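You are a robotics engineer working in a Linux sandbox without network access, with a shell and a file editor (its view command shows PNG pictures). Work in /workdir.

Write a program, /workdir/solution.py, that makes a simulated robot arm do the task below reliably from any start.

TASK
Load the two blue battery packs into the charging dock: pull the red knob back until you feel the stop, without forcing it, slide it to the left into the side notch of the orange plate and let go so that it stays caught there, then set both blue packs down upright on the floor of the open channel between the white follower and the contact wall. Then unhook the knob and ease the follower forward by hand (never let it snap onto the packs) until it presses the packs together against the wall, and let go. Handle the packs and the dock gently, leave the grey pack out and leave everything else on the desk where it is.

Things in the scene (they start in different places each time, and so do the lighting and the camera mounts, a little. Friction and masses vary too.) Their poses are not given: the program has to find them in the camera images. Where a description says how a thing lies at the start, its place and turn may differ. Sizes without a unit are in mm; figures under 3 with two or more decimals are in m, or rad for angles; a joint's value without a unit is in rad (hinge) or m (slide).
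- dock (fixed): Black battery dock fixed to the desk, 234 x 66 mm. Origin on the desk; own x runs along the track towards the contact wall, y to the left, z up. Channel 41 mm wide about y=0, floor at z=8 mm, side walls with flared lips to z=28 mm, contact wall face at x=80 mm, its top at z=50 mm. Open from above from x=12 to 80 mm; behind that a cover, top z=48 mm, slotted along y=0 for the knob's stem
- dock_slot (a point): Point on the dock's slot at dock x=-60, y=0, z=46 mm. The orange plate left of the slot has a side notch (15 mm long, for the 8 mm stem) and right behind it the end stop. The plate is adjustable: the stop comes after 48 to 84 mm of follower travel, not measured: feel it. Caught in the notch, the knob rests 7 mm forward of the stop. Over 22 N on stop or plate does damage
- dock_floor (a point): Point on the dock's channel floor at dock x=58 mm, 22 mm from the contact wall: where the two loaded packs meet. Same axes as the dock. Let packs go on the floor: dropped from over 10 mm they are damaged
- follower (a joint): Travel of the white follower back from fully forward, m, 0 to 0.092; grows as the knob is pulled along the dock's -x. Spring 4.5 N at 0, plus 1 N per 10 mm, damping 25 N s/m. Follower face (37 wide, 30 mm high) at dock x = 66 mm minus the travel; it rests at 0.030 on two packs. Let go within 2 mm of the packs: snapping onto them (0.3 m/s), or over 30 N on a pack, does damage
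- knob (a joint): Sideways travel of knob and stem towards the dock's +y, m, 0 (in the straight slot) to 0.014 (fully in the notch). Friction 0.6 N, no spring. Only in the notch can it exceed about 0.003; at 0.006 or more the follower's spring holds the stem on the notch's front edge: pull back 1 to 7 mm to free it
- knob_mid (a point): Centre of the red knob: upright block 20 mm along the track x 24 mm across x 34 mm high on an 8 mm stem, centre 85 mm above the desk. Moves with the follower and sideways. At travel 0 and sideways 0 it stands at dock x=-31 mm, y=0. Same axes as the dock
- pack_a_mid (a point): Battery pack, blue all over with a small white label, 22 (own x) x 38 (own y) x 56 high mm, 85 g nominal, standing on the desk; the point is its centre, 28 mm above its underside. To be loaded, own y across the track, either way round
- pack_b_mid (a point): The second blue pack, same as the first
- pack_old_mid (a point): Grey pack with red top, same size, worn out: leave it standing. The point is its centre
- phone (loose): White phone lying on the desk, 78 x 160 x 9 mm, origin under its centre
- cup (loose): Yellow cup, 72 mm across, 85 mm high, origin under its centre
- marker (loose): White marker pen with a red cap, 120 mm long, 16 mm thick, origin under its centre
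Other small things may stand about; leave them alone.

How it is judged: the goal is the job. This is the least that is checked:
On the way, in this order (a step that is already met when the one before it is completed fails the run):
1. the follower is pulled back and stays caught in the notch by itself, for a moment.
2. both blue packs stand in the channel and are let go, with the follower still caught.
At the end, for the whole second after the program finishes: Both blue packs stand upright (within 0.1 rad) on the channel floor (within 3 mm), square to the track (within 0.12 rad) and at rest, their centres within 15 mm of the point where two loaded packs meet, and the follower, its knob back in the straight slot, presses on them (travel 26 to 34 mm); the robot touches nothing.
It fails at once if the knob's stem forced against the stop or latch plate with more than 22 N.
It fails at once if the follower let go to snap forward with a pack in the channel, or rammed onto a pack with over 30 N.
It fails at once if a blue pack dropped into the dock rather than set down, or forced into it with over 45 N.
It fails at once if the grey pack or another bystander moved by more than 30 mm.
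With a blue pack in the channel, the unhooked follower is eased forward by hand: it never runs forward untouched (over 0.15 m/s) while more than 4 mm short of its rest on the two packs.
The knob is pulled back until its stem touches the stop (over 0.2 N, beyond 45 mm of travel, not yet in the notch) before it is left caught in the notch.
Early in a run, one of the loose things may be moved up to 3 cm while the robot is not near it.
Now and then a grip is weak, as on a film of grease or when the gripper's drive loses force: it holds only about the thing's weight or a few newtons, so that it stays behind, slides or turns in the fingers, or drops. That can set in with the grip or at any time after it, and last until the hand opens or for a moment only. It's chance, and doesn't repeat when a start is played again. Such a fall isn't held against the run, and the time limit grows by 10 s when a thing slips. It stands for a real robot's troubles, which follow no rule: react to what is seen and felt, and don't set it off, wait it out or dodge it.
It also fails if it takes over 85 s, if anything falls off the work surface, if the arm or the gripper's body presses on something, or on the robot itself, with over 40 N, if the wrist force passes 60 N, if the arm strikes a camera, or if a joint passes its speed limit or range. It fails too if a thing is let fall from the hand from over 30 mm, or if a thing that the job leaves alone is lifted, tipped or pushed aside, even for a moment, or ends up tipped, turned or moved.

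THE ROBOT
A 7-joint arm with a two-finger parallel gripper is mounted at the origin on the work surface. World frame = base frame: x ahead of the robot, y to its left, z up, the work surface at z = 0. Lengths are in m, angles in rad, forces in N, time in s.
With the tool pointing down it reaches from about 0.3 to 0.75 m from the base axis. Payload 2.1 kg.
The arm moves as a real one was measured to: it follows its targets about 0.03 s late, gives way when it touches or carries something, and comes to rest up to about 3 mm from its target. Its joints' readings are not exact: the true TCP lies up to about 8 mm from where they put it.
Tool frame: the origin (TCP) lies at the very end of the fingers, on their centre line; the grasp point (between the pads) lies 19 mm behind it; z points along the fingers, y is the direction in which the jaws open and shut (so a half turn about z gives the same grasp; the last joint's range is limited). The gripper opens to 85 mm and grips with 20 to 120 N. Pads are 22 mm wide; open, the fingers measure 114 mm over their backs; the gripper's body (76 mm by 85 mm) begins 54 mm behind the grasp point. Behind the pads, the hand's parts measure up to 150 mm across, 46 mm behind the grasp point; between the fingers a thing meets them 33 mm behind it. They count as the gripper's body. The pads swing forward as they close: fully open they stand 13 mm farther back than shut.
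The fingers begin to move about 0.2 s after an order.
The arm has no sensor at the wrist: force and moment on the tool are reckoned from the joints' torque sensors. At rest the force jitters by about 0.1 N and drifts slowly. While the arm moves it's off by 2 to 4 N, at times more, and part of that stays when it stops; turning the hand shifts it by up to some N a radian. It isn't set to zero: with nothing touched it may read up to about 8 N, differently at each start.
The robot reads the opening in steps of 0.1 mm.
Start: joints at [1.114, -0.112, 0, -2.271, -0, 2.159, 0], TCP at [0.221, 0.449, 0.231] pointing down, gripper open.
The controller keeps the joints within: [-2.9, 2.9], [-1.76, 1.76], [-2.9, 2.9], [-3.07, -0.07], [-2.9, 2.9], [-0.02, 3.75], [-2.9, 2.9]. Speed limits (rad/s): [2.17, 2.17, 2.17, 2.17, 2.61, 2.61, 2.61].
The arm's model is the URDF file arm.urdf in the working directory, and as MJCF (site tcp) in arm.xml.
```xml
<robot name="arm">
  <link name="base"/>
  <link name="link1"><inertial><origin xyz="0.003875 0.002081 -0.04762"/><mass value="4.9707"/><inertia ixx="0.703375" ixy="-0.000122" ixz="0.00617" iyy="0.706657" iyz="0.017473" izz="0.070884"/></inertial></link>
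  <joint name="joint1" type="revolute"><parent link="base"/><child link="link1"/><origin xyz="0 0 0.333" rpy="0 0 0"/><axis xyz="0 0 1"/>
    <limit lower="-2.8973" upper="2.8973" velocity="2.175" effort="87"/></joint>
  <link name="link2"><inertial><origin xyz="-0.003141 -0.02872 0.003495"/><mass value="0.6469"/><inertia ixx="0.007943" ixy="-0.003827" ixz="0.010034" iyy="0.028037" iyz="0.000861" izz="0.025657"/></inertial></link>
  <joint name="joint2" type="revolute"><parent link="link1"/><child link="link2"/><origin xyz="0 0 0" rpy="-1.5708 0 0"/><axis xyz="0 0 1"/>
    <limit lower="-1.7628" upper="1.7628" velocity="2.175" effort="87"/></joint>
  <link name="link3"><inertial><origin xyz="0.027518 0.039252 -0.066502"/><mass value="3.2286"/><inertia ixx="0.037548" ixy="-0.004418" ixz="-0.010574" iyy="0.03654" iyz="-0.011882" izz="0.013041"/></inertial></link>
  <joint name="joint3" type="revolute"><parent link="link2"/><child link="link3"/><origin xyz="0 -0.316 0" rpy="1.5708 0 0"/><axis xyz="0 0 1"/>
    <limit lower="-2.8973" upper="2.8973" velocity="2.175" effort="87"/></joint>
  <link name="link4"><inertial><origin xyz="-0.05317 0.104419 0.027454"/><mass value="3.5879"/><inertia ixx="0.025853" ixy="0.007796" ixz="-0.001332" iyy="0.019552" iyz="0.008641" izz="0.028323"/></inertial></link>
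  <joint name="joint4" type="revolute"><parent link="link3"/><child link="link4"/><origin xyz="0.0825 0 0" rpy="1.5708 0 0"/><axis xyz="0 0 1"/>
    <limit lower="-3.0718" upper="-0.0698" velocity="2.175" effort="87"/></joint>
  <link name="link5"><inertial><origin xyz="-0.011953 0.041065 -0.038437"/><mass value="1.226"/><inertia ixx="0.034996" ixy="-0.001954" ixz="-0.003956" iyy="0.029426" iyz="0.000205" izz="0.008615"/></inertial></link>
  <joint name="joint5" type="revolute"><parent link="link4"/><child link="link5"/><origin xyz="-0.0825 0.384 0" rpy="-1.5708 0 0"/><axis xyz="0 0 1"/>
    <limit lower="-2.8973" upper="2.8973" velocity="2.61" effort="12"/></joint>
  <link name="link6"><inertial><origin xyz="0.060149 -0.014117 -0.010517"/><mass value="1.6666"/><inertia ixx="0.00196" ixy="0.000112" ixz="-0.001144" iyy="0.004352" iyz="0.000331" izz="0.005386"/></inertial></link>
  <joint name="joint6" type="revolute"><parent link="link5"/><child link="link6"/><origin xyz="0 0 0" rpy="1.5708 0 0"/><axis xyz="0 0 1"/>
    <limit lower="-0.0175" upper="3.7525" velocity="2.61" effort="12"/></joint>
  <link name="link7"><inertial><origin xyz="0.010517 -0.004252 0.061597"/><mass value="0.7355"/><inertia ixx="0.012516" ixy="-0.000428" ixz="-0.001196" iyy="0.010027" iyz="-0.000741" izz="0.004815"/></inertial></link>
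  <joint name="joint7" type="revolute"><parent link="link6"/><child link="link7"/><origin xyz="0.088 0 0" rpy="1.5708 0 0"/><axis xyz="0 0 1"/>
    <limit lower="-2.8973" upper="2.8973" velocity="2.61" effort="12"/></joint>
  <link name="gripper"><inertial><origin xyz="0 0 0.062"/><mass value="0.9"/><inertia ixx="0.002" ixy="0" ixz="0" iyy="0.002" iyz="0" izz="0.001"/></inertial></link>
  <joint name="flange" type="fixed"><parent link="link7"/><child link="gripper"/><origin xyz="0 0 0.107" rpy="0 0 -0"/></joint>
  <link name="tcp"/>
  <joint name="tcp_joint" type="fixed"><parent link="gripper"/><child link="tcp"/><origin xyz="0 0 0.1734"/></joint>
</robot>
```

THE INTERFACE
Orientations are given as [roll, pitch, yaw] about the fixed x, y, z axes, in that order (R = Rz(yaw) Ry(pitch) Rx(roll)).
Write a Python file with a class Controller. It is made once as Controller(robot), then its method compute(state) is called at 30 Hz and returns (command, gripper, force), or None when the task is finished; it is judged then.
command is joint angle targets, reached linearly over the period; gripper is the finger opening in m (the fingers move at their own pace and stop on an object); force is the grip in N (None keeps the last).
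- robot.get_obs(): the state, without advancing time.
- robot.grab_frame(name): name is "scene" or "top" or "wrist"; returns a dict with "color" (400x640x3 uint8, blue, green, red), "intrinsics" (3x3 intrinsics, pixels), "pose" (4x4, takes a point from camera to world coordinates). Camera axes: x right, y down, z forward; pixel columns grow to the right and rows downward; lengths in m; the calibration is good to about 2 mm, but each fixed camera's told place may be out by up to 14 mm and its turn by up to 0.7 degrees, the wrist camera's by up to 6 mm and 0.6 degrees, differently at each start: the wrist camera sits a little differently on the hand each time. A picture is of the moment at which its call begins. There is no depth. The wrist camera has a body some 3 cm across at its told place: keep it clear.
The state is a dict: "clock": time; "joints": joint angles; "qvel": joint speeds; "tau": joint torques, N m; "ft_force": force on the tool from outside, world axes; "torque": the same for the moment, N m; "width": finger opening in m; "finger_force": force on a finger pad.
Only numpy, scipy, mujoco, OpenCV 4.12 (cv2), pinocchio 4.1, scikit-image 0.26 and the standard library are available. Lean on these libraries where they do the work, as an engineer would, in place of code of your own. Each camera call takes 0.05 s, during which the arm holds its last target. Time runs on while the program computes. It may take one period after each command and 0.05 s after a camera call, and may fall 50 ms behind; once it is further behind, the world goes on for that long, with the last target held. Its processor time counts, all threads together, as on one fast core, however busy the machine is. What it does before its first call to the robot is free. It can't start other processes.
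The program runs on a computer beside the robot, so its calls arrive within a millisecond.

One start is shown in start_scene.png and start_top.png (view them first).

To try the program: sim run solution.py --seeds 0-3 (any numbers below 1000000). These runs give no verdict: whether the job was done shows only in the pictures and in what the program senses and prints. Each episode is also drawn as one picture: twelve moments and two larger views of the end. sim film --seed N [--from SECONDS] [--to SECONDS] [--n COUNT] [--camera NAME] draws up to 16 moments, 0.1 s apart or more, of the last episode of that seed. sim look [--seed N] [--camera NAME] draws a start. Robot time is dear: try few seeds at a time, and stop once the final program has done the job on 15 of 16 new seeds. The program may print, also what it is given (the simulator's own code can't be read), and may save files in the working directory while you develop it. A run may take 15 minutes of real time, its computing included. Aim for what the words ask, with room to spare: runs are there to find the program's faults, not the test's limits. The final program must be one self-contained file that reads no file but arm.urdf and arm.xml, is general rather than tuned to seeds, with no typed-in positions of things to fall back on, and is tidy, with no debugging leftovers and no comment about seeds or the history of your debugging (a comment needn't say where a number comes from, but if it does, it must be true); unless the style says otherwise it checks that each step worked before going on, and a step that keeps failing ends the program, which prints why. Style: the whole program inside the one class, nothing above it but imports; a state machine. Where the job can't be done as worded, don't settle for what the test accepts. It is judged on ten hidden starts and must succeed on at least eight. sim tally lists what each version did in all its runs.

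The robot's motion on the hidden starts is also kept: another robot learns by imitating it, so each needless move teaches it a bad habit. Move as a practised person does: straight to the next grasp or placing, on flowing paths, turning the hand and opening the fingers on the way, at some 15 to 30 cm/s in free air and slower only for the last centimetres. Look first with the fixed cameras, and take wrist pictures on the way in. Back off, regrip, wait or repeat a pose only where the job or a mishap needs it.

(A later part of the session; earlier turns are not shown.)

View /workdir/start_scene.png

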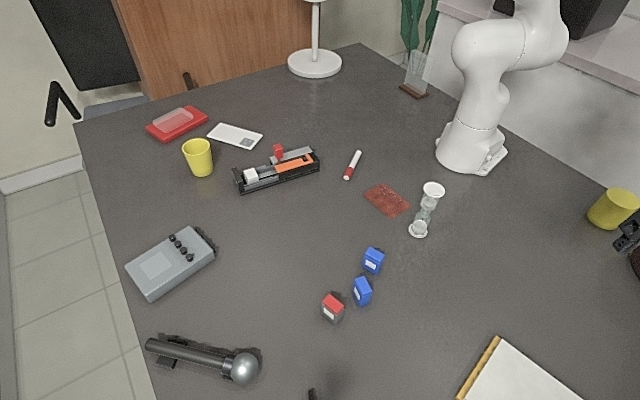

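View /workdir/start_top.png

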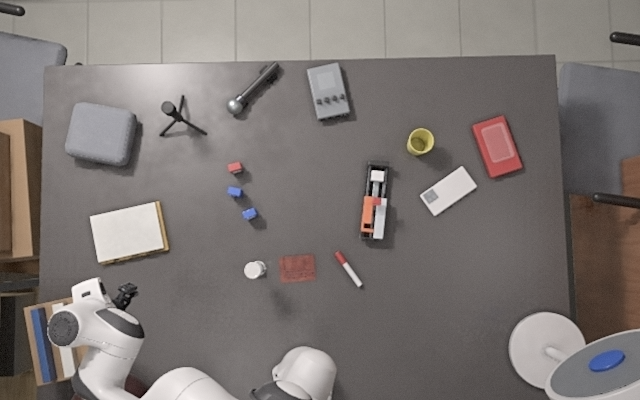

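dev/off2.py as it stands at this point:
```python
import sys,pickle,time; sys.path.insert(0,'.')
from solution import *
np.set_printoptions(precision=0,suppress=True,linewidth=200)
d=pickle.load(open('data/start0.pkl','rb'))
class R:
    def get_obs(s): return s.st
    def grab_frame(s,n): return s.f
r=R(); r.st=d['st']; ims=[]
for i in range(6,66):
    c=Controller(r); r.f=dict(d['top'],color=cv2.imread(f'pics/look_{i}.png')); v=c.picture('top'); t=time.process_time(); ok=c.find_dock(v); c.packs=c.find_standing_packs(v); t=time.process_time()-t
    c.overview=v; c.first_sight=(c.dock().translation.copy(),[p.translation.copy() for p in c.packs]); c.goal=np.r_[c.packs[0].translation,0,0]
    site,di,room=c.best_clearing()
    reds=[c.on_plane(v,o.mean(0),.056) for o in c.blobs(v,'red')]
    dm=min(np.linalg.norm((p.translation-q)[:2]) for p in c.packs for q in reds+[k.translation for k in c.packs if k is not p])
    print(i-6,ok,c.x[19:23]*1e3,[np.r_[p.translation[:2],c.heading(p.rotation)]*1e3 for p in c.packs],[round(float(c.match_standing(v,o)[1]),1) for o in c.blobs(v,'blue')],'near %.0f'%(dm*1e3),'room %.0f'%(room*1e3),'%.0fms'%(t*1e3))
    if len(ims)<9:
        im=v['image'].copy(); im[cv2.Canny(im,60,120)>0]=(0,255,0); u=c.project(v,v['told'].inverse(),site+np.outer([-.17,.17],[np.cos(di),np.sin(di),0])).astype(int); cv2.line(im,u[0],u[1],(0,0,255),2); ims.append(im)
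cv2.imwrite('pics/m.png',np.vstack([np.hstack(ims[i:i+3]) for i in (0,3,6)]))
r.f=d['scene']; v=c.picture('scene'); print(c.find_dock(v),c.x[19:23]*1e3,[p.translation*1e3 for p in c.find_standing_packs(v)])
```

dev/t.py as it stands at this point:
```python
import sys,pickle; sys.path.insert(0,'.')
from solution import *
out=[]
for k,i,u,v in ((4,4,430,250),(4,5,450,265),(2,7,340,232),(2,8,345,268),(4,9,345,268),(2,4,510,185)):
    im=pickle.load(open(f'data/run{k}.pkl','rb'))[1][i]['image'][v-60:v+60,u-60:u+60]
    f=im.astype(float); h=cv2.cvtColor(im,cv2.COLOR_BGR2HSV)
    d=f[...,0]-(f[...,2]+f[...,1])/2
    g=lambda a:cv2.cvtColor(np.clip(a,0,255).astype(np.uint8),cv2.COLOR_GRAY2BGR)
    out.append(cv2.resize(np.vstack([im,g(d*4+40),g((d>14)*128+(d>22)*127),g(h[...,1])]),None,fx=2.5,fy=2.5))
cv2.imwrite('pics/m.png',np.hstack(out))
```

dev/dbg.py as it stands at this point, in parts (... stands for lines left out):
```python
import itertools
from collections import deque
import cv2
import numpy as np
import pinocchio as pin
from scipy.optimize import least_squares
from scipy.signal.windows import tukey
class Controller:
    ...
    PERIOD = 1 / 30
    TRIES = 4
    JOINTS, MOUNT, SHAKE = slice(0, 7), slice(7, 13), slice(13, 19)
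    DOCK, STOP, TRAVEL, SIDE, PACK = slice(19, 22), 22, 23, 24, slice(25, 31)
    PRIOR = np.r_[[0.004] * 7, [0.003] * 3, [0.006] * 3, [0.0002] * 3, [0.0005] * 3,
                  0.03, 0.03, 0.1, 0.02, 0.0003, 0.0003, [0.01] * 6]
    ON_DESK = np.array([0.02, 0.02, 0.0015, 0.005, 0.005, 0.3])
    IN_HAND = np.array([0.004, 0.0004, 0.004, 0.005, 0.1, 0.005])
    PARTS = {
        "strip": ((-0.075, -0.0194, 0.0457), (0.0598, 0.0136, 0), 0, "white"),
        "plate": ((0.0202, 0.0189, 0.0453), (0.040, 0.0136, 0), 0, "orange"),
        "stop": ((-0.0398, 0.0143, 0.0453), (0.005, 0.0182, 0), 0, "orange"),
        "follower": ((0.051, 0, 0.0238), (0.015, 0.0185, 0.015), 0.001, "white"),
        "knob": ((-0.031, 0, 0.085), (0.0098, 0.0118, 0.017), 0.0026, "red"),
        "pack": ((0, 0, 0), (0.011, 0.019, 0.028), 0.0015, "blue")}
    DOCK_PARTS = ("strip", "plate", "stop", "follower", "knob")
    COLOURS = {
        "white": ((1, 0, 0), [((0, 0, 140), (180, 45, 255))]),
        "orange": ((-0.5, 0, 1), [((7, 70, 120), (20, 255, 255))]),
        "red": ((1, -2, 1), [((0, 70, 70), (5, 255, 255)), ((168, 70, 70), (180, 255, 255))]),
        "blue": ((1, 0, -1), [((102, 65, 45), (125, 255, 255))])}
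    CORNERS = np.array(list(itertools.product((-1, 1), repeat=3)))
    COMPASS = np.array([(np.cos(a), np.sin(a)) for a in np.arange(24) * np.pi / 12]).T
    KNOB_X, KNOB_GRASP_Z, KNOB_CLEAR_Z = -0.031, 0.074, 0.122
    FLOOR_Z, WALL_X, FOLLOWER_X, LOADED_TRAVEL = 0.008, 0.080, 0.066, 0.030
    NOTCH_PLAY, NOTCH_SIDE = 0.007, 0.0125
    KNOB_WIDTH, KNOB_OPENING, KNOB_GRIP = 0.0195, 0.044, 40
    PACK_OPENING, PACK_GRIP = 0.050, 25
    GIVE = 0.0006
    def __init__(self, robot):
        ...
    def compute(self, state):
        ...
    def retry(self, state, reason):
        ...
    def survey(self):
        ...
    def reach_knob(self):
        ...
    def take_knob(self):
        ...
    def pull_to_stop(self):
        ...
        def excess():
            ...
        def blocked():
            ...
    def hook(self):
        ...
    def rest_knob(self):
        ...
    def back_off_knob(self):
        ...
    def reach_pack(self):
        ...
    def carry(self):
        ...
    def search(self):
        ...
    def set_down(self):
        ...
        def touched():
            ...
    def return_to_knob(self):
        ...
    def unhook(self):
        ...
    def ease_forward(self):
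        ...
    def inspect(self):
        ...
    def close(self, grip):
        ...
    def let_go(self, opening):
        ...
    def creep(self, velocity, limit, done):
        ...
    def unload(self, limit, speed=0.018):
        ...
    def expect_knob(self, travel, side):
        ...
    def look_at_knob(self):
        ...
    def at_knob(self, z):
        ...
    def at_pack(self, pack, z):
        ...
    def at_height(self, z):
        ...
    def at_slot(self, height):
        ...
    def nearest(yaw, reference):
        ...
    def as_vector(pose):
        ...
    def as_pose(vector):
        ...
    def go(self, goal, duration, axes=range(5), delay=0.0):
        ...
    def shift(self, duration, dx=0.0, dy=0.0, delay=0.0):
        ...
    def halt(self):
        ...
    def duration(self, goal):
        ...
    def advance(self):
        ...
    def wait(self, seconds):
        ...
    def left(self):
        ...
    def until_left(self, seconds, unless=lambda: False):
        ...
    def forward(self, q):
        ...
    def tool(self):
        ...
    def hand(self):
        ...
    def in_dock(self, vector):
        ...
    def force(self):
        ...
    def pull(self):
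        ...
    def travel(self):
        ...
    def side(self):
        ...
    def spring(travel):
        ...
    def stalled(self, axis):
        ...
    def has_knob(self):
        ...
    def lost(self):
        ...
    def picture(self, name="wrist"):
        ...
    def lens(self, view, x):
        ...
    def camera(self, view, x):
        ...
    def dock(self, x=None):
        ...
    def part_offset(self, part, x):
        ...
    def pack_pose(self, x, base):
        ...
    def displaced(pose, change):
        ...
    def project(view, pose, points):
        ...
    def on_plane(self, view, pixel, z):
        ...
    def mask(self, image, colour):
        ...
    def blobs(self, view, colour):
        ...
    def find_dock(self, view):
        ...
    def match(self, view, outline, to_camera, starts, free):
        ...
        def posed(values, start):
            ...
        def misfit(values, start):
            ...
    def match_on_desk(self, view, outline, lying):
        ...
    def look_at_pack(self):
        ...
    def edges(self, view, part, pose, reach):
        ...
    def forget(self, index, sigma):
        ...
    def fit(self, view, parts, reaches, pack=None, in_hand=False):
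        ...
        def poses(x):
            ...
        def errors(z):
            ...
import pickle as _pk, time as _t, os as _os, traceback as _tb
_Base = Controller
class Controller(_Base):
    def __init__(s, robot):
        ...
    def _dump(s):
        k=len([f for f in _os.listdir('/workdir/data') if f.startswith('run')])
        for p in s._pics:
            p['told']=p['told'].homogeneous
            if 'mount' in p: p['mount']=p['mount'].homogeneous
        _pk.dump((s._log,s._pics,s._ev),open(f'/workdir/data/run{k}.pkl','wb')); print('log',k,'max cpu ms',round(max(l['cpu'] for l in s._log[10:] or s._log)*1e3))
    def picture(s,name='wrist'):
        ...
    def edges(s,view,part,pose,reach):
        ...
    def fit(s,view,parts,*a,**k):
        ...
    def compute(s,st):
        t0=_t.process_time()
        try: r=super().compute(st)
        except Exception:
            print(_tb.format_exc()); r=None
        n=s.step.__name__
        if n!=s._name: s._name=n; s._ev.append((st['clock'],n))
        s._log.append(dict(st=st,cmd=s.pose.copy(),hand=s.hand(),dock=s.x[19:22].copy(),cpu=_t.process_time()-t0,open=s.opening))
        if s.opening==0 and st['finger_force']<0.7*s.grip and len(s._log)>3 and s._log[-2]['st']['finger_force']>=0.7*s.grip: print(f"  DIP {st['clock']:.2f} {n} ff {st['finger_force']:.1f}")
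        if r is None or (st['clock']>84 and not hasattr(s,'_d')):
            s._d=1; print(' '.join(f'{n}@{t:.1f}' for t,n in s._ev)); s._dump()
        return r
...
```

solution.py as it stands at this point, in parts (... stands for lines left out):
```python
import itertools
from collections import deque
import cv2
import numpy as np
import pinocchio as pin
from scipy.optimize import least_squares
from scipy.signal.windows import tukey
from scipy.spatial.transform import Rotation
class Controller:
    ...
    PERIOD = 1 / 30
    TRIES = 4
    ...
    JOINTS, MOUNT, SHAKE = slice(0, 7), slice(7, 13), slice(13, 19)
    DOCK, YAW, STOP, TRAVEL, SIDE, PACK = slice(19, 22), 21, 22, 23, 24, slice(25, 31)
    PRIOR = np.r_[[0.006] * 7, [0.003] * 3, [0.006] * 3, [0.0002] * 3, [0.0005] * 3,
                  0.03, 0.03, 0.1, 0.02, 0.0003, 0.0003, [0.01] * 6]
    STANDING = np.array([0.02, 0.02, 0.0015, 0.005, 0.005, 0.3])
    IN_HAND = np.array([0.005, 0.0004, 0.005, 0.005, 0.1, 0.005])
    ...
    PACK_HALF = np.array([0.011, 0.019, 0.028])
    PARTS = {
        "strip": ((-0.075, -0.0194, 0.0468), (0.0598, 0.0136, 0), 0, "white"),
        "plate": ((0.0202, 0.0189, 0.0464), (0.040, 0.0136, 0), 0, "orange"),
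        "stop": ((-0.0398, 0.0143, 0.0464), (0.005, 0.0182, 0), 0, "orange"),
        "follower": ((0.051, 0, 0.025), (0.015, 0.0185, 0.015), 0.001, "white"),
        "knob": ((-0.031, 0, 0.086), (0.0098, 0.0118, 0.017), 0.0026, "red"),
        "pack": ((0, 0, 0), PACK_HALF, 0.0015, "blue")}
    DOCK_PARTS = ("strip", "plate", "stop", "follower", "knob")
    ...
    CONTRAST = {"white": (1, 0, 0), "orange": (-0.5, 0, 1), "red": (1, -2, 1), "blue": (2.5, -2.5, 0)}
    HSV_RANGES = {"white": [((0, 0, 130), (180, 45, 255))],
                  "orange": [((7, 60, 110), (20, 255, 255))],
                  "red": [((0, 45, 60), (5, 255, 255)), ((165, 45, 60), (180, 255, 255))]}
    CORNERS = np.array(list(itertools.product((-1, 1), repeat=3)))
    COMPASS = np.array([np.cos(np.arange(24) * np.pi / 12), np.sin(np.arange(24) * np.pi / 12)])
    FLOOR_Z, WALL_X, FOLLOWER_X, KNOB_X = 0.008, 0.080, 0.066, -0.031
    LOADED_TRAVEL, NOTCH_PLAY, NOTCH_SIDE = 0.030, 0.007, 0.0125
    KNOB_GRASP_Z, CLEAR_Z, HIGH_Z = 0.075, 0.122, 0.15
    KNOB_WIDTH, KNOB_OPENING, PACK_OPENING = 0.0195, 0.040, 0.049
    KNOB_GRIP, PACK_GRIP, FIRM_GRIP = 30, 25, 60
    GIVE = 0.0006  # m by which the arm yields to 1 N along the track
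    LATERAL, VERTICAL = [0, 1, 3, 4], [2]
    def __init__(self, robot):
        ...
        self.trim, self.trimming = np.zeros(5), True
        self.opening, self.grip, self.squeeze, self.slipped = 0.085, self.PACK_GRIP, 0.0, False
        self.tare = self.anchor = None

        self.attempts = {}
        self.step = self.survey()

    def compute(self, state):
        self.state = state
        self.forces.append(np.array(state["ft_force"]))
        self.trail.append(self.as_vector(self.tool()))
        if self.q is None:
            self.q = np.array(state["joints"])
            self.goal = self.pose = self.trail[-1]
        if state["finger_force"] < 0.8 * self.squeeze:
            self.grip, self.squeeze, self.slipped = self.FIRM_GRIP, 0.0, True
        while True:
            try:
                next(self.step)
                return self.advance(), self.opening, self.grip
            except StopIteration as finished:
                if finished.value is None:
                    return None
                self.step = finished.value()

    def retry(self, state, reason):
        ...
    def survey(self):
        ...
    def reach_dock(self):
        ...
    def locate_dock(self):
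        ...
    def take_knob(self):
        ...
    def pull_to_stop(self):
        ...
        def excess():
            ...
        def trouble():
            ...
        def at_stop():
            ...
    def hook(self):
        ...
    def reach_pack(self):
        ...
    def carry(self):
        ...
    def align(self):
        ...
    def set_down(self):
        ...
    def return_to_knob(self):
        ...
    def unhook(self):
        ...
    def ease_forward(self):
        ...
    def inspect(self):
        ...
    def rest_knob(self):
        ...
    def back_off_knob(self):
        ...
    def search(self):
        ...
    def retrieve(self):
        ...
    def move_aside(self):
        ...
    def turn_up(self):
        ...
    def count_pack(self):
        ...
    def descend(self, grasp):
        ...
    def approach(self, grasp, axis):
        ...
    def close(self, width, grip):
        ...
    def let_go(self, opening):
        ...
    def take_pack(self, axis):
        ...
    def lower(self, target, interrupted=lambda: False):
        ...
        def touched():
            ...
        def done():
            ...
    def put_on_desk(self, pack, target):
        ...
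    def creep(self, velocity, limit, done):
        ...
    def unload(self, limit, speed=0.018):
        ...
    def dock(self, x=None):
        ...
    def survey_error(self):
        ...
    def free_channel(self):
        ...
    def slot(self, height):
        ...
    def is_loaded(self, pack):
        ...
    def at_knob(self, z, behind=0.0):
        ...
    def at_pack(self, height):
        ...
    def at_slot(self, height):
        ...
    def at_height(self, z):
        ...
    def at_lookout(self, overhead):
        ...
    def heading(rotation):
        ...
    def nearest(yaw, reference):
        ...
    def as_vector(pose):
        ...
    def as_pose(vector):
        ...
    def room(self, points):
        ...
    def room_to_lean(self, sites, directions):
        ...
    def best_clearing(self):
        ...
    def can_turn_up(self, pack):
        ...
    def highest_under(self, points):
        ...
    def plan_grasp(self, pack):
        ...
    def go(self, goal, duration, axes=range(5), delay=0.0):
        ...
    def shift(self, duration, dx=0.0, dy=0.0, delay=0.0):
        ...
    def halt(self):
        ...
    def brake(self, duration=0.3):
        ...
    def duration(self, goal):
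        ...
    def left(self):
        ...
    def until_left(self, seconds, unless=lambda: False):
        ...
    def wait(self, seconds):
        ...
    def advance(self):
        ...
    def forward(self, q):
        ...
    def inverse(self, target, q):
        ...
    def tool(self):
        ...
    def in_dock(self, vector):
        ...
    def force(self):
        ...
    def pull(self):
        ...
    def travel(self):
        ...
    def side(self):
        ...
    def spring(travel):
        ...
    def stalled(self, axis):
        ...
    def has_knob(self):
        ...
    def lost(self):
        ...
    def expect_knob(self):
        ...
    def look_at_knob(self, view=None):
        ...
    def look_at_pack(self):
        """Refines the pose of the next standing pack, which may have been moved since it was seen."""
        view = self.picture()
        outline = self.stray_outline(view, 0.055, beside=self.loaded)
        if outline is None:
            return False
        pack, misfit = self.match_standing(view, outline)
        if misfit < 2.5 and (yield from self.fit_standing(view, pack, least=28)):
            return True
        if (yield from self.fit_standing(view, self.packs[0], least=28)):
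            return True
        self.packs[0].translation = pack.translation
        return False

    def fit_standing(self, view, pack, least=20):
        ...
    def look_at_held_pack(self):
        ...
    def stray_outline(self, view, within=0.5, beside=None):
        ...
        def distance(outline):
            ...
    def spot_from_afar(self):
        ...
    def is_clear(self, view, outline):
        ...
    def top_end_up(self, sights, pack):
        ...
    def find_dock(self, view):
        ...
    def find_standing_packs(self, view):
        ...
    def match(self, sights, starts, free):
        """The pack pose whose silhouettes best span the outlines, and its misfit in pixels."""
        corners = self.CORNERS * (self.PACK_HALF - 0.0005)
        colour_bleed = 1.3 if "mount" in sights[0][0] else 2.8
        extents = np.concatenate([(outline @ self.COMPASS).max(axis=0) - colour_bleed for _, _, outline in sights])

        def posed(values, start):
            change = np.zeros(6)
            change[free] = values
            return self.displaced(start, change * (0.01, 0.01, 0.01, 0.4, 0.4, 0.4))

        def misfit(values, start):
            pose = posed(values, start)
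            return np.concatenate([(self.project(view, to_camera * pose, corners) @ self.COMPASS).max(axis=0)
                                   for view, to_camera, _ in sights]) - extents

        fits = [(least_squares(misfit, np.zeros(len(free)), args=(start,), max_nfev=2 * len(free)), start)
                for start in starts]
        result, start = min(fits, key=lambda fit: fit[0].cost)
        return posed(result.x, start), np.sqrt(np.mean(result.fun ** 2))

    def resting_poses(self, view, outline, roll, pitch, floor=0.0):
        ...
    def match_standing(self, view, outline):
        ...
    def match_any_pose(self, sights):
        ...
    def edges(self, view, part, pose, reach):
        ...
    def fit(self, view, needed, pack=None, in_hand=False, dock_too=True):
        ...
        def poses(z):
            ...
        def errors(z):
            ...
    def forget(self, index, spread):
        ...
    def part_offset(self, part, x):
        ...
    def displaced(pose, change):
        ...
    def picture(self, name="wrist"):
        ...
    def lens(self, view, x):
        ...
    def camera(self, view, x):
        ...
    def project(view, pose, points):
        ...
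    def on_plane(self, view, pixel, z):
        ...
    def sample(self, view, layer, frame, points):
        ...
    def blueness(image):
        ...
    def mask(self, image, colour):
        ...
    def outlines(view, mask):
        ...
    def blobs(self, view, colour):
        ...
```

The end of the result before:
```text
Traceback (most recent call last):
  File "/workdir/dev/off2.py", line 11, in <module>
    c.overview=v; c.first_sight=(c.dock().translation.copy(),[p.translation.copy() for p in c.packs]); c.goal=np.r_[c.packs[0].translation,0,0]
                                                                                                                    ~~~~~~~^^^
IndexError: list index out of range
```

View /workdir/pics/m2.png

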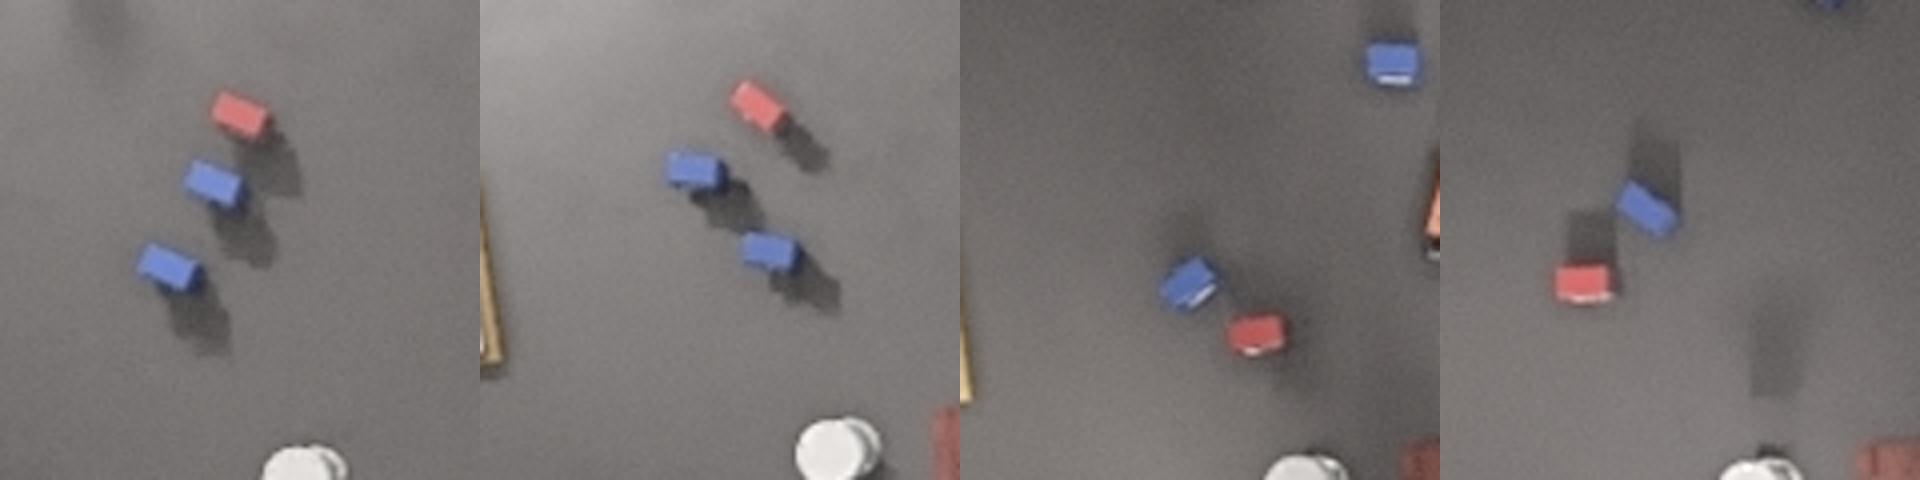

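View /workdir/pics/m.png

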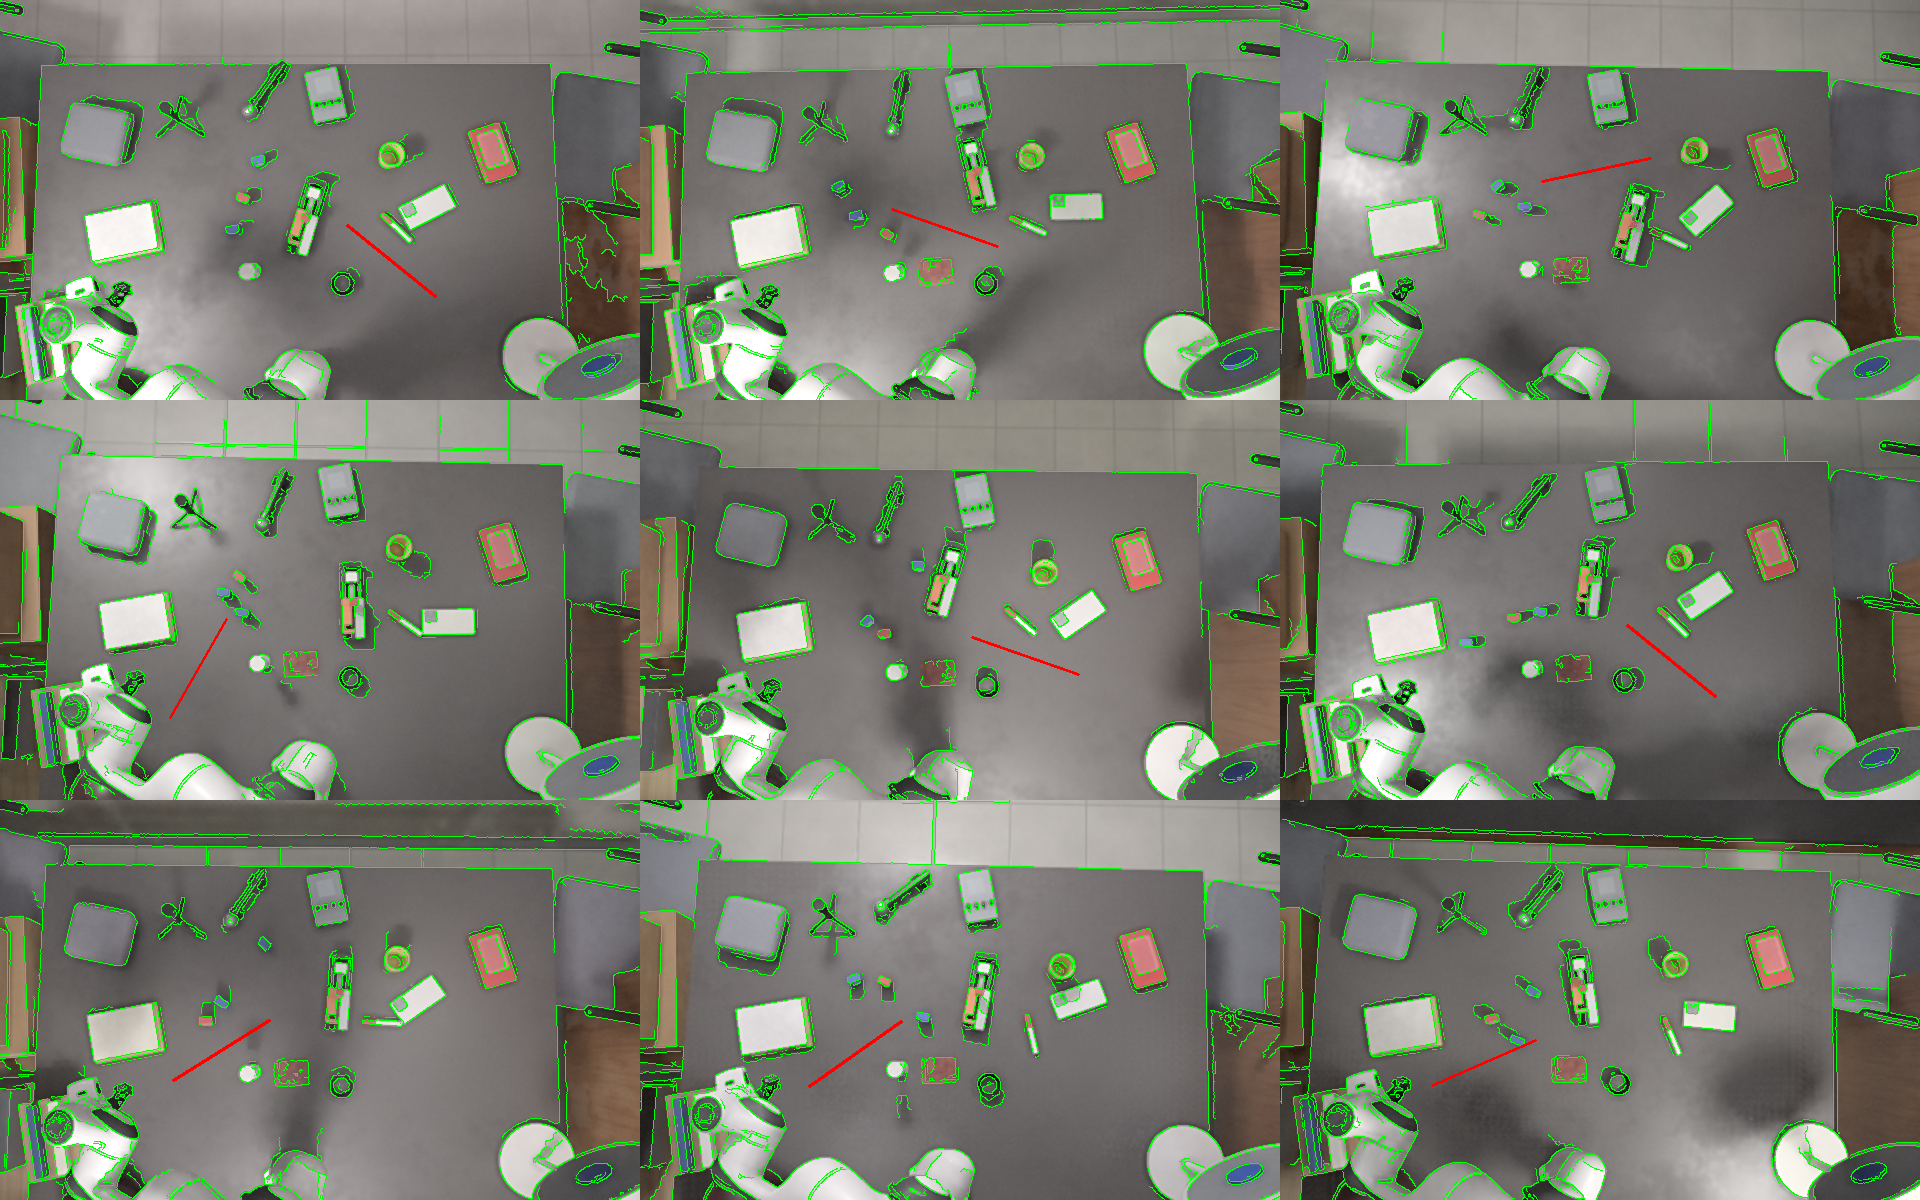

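```bash
cd /workdir; cat > dev/t.py <<'E'
import sys,pickle,re; 
np=__import__('numpy'); d=pickle.load(open('data/start0.pkl','rb'))
src=open('solution.py').read()
class R:
    def get_obs(s): return s.st
    def grab_frame(s,n): return s.f
r=R(); r.st=d['st']
for b in (-1,-.5,0,.5,1,1.5):
    g={}; exec(re.sub(r'colour_bleed = .*',f'colour_bleed = {b}',src),g); c=g['Controller'](r); cv2=g['cv2']; pin=g['pin']; M=[];W=[]
    for i in range(6,66,2):
        r.f=dict(d['top'],color=cv2.imread(f'pics/look_{i}.png')); v=c.picture('top')
        M+=sorted(c.match_standing(v,o)[1] for o in c.blobs(v,'blue'))[:2]
    for k,ids in ((0,(4,5,8)),(1,(4,5,7)),(2,(4,7)),(3,(4,5,7)),(4,(4,5,7,8))):
        P=pickle.load(open(f'data/run{k}.pkl','rb'))[1]
        for i in ids:
            v=P[i]; v['mount']=pin.SE3(v['mount']); c.x=v['x1'].copy(); c.x[13:19]=0
            W.append(min(c.match_standing(v,o)[1] for o in c.blobs(v,'blue')))
    print(b,np.round([np.mean(M),np.max(M)],2),np.round(W,1))
E
python dev/t.py
```

```text
-1 [0.83 1.24] [0.8 0.8 1.  1.1 1.4 1.3 0.9 0.8 0.9 1.2 1.  1.4 1.  1.6 0.9]
-0.5 [0.64 1.19] [0.6 0.8 0.8 0.8 1.  0.9 0.7 0.8 0.5 0.8 0.6 1.6 1.1 1.8 1.1]
0 [0.71 1.62] [0.8 1.1 0.8 0.6 0.7 0.7 0.8 1.  0.5 0.6 0.5 1.9 1.4 2.1 1.4]
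0.5 [1.05 2.08] [1.2 1.4 1.2 0.8 0.7 0.8 1.1 1.4 0.8 0.8 0.8 2.3 1.8 2.4 1.8]
1 [1.5  2.55] [1.6 1.9 1.6 1.1 1.  1.2 1.6 1.8 1.3 1.2 1.2 2.7 2.3 2.8 2.3]
1.5 [1.98 3.04] [2.1 2.4 2.  1.5 1.4 1.6 2.  2.3 1.7 1.7 1.7 3.1 2.8 3.3 2.7]
```

```bash
cd /workdir; python - <<'E'
s=open('solution.py').read()
s=s.replace('''        colour_bleed = 1.3 if "mount" in sights[0][0] else 2.8
        extents = np.concatenate([(outline @ self.COMPASS).max(axis=0) - colour_bleed for _, _, outline in sights])
''','''        extents = np.concatenate([(outline @ self.COMPASS).max(axis=0) + 0.4 for _, _, outline in sights])
''')
s=s.replace("if misfit < 2.5 and (yield","if misfit < 3 and (yield")
open('solution.py','w').write(s)
s=open('dev/wrap.txt').read()
a=s.index('    def fit('); b=s.index('    def compute(')
s=s[:a]+'''    def fit(s,view,needed,*a,**k):
        r=yield from super().fit(view,needed,*a,**k); x=s.x*1e3
        view['x1']=s.x.copy()
        if _V>0 or not r: print(f"  {view['t']:.1f} pic{view['id']} ok={bool(r)} {[int(i) for i in view['inliers'].values()]} stop/trav/side {x[22:25]}", f"pack {x[25:31]}" if 'pack' in needed else f'mount {x[7:10]}')
        return r
    def lower(s,*a,**k):
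        r=yield from super().lower(*a,**k); print(f"  {s.state['clock']:.1f} lowered {r*1e3:.1f}"); return r
    def match_any_pose(s,sights):
        p,r=yield from super().match_any_pose(sights)
        print(f"  {s.state['clock']:.1f} match n={len(sights)} resting={r}", None if p is None else (s.dock().actInv(p.translation)*1e3, (p.rotation[2]*100).round())); return p,r
    def top_end_up(s,sights,pack):
        p,l=super().top_end_up(sights,pack); print('    labelled',l,(p.rotation[:,2]*100).round()); return p,l
'''+s[b:]
s=s.replace("if s.opening==0 and st['finger_force']<0.7*s.grip and len(s._log)>3 and s._log[-2]['st']['finger_force']>=0.7*s.grip:","if s.grip==s.FIRM_GRIP and s._log[-2]['grip']!=s.grip:").replace("open=s.opening))","open=s.opening,grip=s.grip))")
s=s.replace("""        if r is None or""","""        if r is not None and _F: r=_F(s,st,n,r)
        if r is None or""")
s=s.replace("""print('log',k,""","""print('log',k,'final',s.x[22:25]*1e3,""")
open('dev/wrap.txt','w').write(s)
E
cat > dev/run.sh <<'E'
cd /workdir; (cat solution.py dev/wrap.txt; echo "_V=${2:-1}"; echo "_F=None"; [ -n "$3" ] && cat dev/fault.txt && echo "_F=$3") > dev/dbg.py; sim run dev/dbg.py --seeds $1
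E
python dev/off2.py | awk '{n=gsub(/array/,"a"); if($2!="True"||n!=2) print}'; bash dev/run.sh 5-8
```

```text
True [ 480.  -42. -262.   72.] [a([624., 107.,  28.]), a([411., 182.,  28.])]
seed 5: stopped at 0.05 s: the program stopped with an error, or used up its computing time (0.05 s)
  peaks (forces smoothed over 0.04 s; joint_speed as a share of its limit): {'wrist_N': 0.02, 'joint_speed': 0.0}
  printed:
    Traceback (most recent call last):
      File "/workdir/dev/dbg.py", line 1124, in compute
        s._log.append(dict(st=st,cmd=s.pose.copy(),hand=s.hand(),dock=s.x[19:22].copy(),cpu=_t.process_time()-t0,open=s.opening,grip=s.grip))
                                                        ^^^^^^
    AttributeError: 'Controller' object has no attribute 'hand'
seed 6: stopped at 0.05 s: the program stopped with an error, or used up its computing time (0.05 s)
  peaks (forces smoothed over 0.04 s; joint_speed as a share of its limit): {'wrist_N': 0.02, 'joint_speed': 0.0}
  printed:
    Traceback (most recent call last):
      File "/workdir/dev/dbg.py", line 1124, in compute
        s._log.append(dict(st=st,cmd=s.pose.copy(),hand=s.hand(),dock=s.x[19:22].copy(),cpu=_t.process_time()-t0,open=s.opening,grip=s.grip))
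                                                        ^^^^^^
    AttributeError: 'Controller' object has no attribute 'hand'
seed 7: stopped at 0.05 s: the program stopped with an error, or used up its computing time (0.05 s)
  peaks (forces smoothed over 0.04 s; joint_speed as a share of its limit): {'wrist_N': 0.02, 'joint_speed': 0.0}
  printed:
    Traceback (most recent call last):
      File "/workdir/dev/dbg.py", line 1124, in compute
        s._log.append(dict(st=st,cmd=s.pose.copy(),hand=s.hand(),dock=s.x[19:22].copy(),cpu=_t.process_time()-t0,open=s.opening,grip=s.grip))
                                                        ^^^^^^
    AttributeError: 'Controller' object has no attribute 'hand'
seed 8: stopped at 0.05 s: the program stopped with an error, or used up its computing time (0.05 s)
  peaks (forces smoothed over 0.04 s; joint_speed as a share of its limit): {'wrist_N': 0.02, 'joint_speed': 0.0}
  printed:
    Traceback (most recent call last):
      File "/workdir/dev/dbg.py", line 1124, in compute
        s._log.append(dict(st=st,cmd=s.pose.copy(),hand=s.hand(),dock=s.x[19:22].copy(),cpu=_t.process_time()-t0,open=s.opening,grip=s.grip))
                                                        ^^^^^^
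    AttributeError: 'Controller' object has no attribute 'hand'
4 run
```

```bash
cd /workdir; sed -i 's/hand=s.hand()/hand=s.trail[-1]/' dev/wrap.txt; bash dev/run.sh 5-8
```

```text
seed 5: ran (29.82 s)
  peaks (forces smoothed over 0.04 s; joint_speed as a share of its limit): {'wrist_N': 15.0, 'joint_speed': 0.72}
  printed:
      2.8 pic1 ok=True [43, 43, 19, 12, 6] stop/trav/side [50.4  0.1 -0. ] mount [ 0.   0.5 -1.8]
      3.6 pic2 ok=True [37, 54, 26, 18, 11] stop/trav/side [50.2  0.2 -0.1] mount [-1.   2.5 -2.8]
      7.5 pic3 ok=True [18, 44, 22, 22, 17] stop/trav/side [50.2 42.6 11.8] mount [-0.7  3.  -2.9]
      9.7 pic4 ok=True [39] stop/trav/side [50.2 42.6 11.8] pack [-0.5 -0.3 -0.5  1.  -0.1 -1.8]
      12.3 pic5 ok=True [30, 54, 0, 26, 0, 72] stop/trav/side [50.2 42.5 11.8] pack [ 0.5 -0.3  0.5 -3.1  0.   0.6]
      14.0 lowered -1.0
      14.2 pic6 ok=True [71] stop/trav/side [50.2 42.5 11.8] pack [ -0.1  -0.1  -0.5   0.   -1.  -12.6]
      17.0 pic7 ok=True [44] stop/trav/side [50.2 42.5 11.8] pack [-0.2 -0.2 -0.5 -0.1 -0.3  2. ]
      20.9 pic8 ok=True [36, 50, 5, 24, 7, 72] stop/trav/side [50.2 42.5 12. ] pack [ 0.3 -0.2  0.6 -1.7 -2.8  1.1]
      22.4 lowered -1.0
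      22.6 pic9 ok=True [42] stop/trav/side [50.2 42.5 12. ] pack [ -0.3  -0.2  -0.1  -0.1  -0.2 -10.3]
      24.1 pic10 ok=True [48, 47, 28, 10, 11] stop/trav/side [50.2 42.5 12.1] mount [-1.5  3.2 -3.8]
      26.2 pic11 ok=True [35, 55, 29, 23, 17] stop/trav/side [50.2 45.6  0. ] mount [-1.4  3.1 -3.7]
      28.4 pic12 ok=True [44, 48, 26, 18, 12] stop/trav/side [50.2 30.6  0.1] mount [-1.4  3.2 -3.6]
    Both packs are loaded.
    reach_dock@0.0 locate_dock@2.8 take_knob@2.8 pull_to_stop@4.7 hook@6.2 reach_pack@7.9 carry@10.8 align@12.3 set_down@12.4 reach_pack@14.3 carry@18.4 align@20.9 set_down@20.9 return_to_knob@22.7 take_knob@23.4 unhook@25.2 ease_forward@26.3 inspect@27.7
    log 5 final [50.2 30.6  0.1] max cpu ms 61
seed 6: ran (30.32 s)
  peaks (forces smoothed over 0.04 s; joint_speed as a share of its limit): {'wrist_N': 17.61, 'joint_speed': 0.7}
  printed:
      3.1 pic1 ok=True [43, 43, 20, 13, 9] stop/trav/side [72.7 -0.   0. ] mount [ 0.  -0.2  0.8]
      3.9 pic2 ok=True [40, 52, 25, 18, 12] stop/trav/side [72.6 -0.   0. ] mount [-1.2 -2.6  0.3]
      8.3 pic3 ok=True [21, 42, 24, 18, 17] stop/trav/side [72.7 64.9 11.1] mount [-1.3 -2.5  1.3]
      10.5 pic4 ok=True [42] stop/trav/side [72.7 64.9 11.2] pack [ 0.  -0.6 -0.4  1.2 -0.3 -1.1]
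      13.1 pic5 ok=True [28, 27, 0, 27, 0, 78] stop/trav/side [72.7 64.8 11.1] pack [ 0.6 -0.3 -0.6 -2.5  2.3  0.7]
      14.7 lowered -0.4
      14.9 pic6 ok=True [78] stop/trav/side [72.7 64.8 11.1] pack [-0.2  0.8 -0.5 -1.8 -2.7  2.1]
      17.3 pic7 ok=True [43] stop/trav/side [72.7 64.8 11.1] pack [-0.3  0.3  0.   1.3  1.  10.5]
      20.9 pic8 ok=True [34, 47, 0, 21, 0, 76] stop/trav/side [72.6 64.8 11.1] pack [ 0.9 -0.2  0.1 -1.5  1.1  1. ]
      22.4 lowered -0.1
      22.6 pic9 ok=True [77] stop/trav/side [72.6 64.8 11. ] pack [-0.2  0.2 -0.3 -1.4 -1.7 -3.8]
      24.0 pic10 ok=True [39, 47, 22, 8, 20] stop/trav/side [72.6 64.8 11.2] mount [-2.  -1.4  0.7]
      26.2 pic11 ok=True [37, 57, 35, 16, 17] stop/trav/side [72.6 69.   0.7] mount [-1.9 -1.6  1.1]
      28.9 pic12 ok=True [47, 52, 26, 18, 11] stop/trav/side [72.6 30.3  0.1] mount [-1.9 -1.6  1.3]
    Both packs are loaded.
    reach_dock@0.0 locate_dock@3.1 take_knob@3.2 pull_to_stop@5.1 hook@6.8 reach_pack@8.6 carry@11.6 align@13.1 set_down@13.2 reach_pack@15.0 carry@18.7 align@20.9 set_down@21.0 return_to_knob@22.7 take_knob@23.3 unhook@25.1 ease_forward@26.3 inspect@28.2
    log 6 final [72.6 30.3  0.1] max cpu ms 54
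seed 7: ran (35.32 s)
  peaks (forces smoothed over 0.04 s; joint_speed as a share of its limit): {'wrist_N': 18.2, 'joint_speed': 0.71}
  printed:
      3.0 pic1 ok=True [38, 45, 19, 13, 7] stop/trav/side [77.  0.  0.] mount [ 0.   0.3 -0.9]
      3.8 pic2 ok=True [37, 55, 18, 18, 11] stop/trav/side [76.9  0.  -0. ] mount [ 0.9 -2.3 -2. ]
      8.0 pic3 ok=True [17, 52, 23, 16, 17] stop/trav/side [76.8 69.4  9.8] mount [ 0.8 -1.9 -0.9]
      10.0 pic4 ok=True [40] stop/trav/side [76.8 69.4  9.8] pack [-1.2 -0.5 -0.4 -0.7 -0.2  5.1]
      12.7 pic5 ok=True [31, 36, 0, 24, 0, 75] stop/trav/side [76.7 69.2  9.8] pack [ 0.8 -0.3  0.  -1.1 -1.   1.7]
      14.3 lowered -0.5
      14.5 pic6 ok=True [69] stop/trav/side [76.7 69.2  9.8] pack [ 0.  -0.1 -0.2  0.3 -1.4 -0.6]
      17.0 pic7 ok=True [47] stop/trav/side [76.7 69.2  9.8] pack [-0.4 -0.4 -0.4  0.3 -0.5  3.2]
      DIP 18.63 carry ff 12.7
    Trying again: the pack slipped out of the fingers.
      20.7 match n=1 resting=True (array([-37.8, 389.7,  28. ]), array([  0.,   0., 100.]))
        labelled False [  0.   0. 100.]
      21.7 match n=2 resting=True (array([-37.4, 390. ,  28. ]), array([  0.,   0., 100.]))
        labelled True [  0.   0. 100.]
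      25.7 pic10 ok=True [36, 46, 0, 20, 0, 75] stop/trav/side [76.7 69.2  9.8] pack [-0.4 -0.2  0.4 -1.9 -3.8  0.1]
      27.3 lowered -0.7
      27.5 pic11 ok=True [62] stop/trav/side [76.7 69.2  9.8] pack [ 0.1 -0.   0.  -0.1 -0.2  1.7]
      28.9 pic12 ok=True [39, 48, 22, 9, 18] stop/trav/side [76.7 69.1 10. ] mount [ 2.1 -1.  -1.3]
      31.1 pic13 ok=True [33, 59, 30, 15, 17] stop/trav/side [76.7 71.7  0.4] mount [ 2.2 -1.2 -1.1]
      33.9 pic14 ok=True [42, 54, 26, 11, 12] stop/trav/side [76.7 29.8 -0.1] mount [ 2.2 -1.2 -1.1]
    Both packs are loaded.
    reach_dock@0.0 locate_dock@3.0 take_knob@3.1 pull_to_stop@5.0 hook@6.6 reach_pack@8.3 carry@11.2 align@12.7 set_down@12.8 reach_pack@14.6 carry@18.5 search@18.9 retrieve@21.7 carry@23.4 align@25.7 set_down@25.8 return_to_knob@27.6 take_knob@28.2 unhook@30.1 ease_forward@31.2 inspect@33.2
    log 7 final [76.7 29.8 -0.1] max cpu ms 79
seed 8: ran (42.55 s)
  peaks (forces smoothed over 0.04 s; joint_speed as a share of its limit): {'wrist_N': 15.05, 'joint_speed': 0.72}
  printed:
      2.7 pic1 ok=True [44, 38, 19, 12, 8] stop/trav/side [52.2  0.   0. ] mount [-0.   0.3 -1.2]
      3.5 pic2 ok=True [41, 51, 26, 18, 17] stop/trav/side [52.1  0.1 -0.1] mount [ 2.1 -2.5 -2.8]
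      7.5 pic3 ok=True [23, 41, 23, 22, 17] stop/trav/side [52.2 44.6 12. ] mount [ 2.6 -2.6 -1.6]
      9.1 pic4 ok=True [39] stop/trav/side [52.1 44.6 12. ] pack [ 0.1 -0.1 -0.6  1.  -0.3  7.9]
      11.6 pic5 ok=True [18, 38, 0, 22, 0, 73] stop/trav/side [52.2 44.6 12.2] pack [ 0.9 -0.5  0.2 -1.9  0.8  2.1]
      13.3 lowered -1.4
      13.6 pic6 ok=True [75] stop/trav/side [52.2 44.6 12.1] pack [-0.4  0.4 -0.7 -0.7 -2.1 -9.5]
      15.6 pic7 ok=True [43] stop/trav/side [52.2 44.6 12.1] pack [-0.4  0.2 -0.6 -0.4 -0.2  3.5]
      DIP 16.83 carry ff 12.5
    Trying again: the pack slipped out of the fingers.
      18.9 match n=1 resting=True (array([-152.4,  217.4,   28. ]), array([  0.,   0., 100.]))
        labelled False [  0.   0. 100.]
      19.9 match n=2 resting=True (array([-152.1,  217. ,   28. ]), array([  0.,   0., 100.]))
        labelled True [  0.   0. 100.]
      DIP 23.33 move_aside ff 12.3
      26.4 lowered 4.4
      28.0 match n=1 resting=True (array([-231.3, -177.9,   28. ]), array([  0.,   0., 100.]))
        labelled False [  0.   0. 100.]
      29.7 match n=2 resting=True (array([-231.4, -177.6,   28. ]), array([  0.,   0., 100.]))
        labelled True [  0.   0. 100.]
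      33.4 pic12 ok=True [38, 44, 9, 24, 18, 72] stop/trav/side [52.2 44.6 12.1] pack [-0.3  0.2  1.4  0.3 -3.2  2.3]
      35.1 lowered -1.6
      35.3 pic13 ok=True [50] stop/trav/side [52.2 44.6 12. ] pack [-0.9  0.6 -0.8 -0.6 -0.2  0.9]
      36.7 pic14 ok=True [47, 47, 22, 11, 19] stop/trav/side [52.2 44.7 12.1] mount [ 2.9 -2.7 -2.1]
      38.9 pic15 ok=True [38, 54, 30, 24, 17] stop/trav/side [52.2 48.9  0.3] mount [ 2.9 -2.8 -2. ]
      41.2 pic16 ok=True [47, 52, 26, 12, 19] stop/trav/side [52.2 30.2 -0.4] mount [ 2.9 -2.7 -1.8]
    Both packs are loaded.
    reach_dock@0.0 locate_dock@2.7 take_knob@2.8 pull_to_stop@4.7 hook@6.1 reach_pack@7.8 carry@10.5 align@11.6 set_down@11.7 reach_pack@13.7 carry@16.7 search@17.1 retrieve@19.9 move_aside@22.4 search@26.6 retrieve@29.7 carry@31.4 align@33.4 set_down@33.5 return_to_knob@35.4 take_knob@36.0 unhook@37.9 ease_forward@39.0 inspect@40.4
    log 8 final [52.2 30.2 -0.4] max cpu ms 59
seed 5 drawn, picture: /workdir/pics/film_15_5.png
seed 6 drawn, picture: /workdir/pics/film_15_6.png
seed 7 drawn, picture: /workdir/pics/film_15_7.png
seed 8 drawn, picture: /workdir/pics/film_15_8.png
4 run
```

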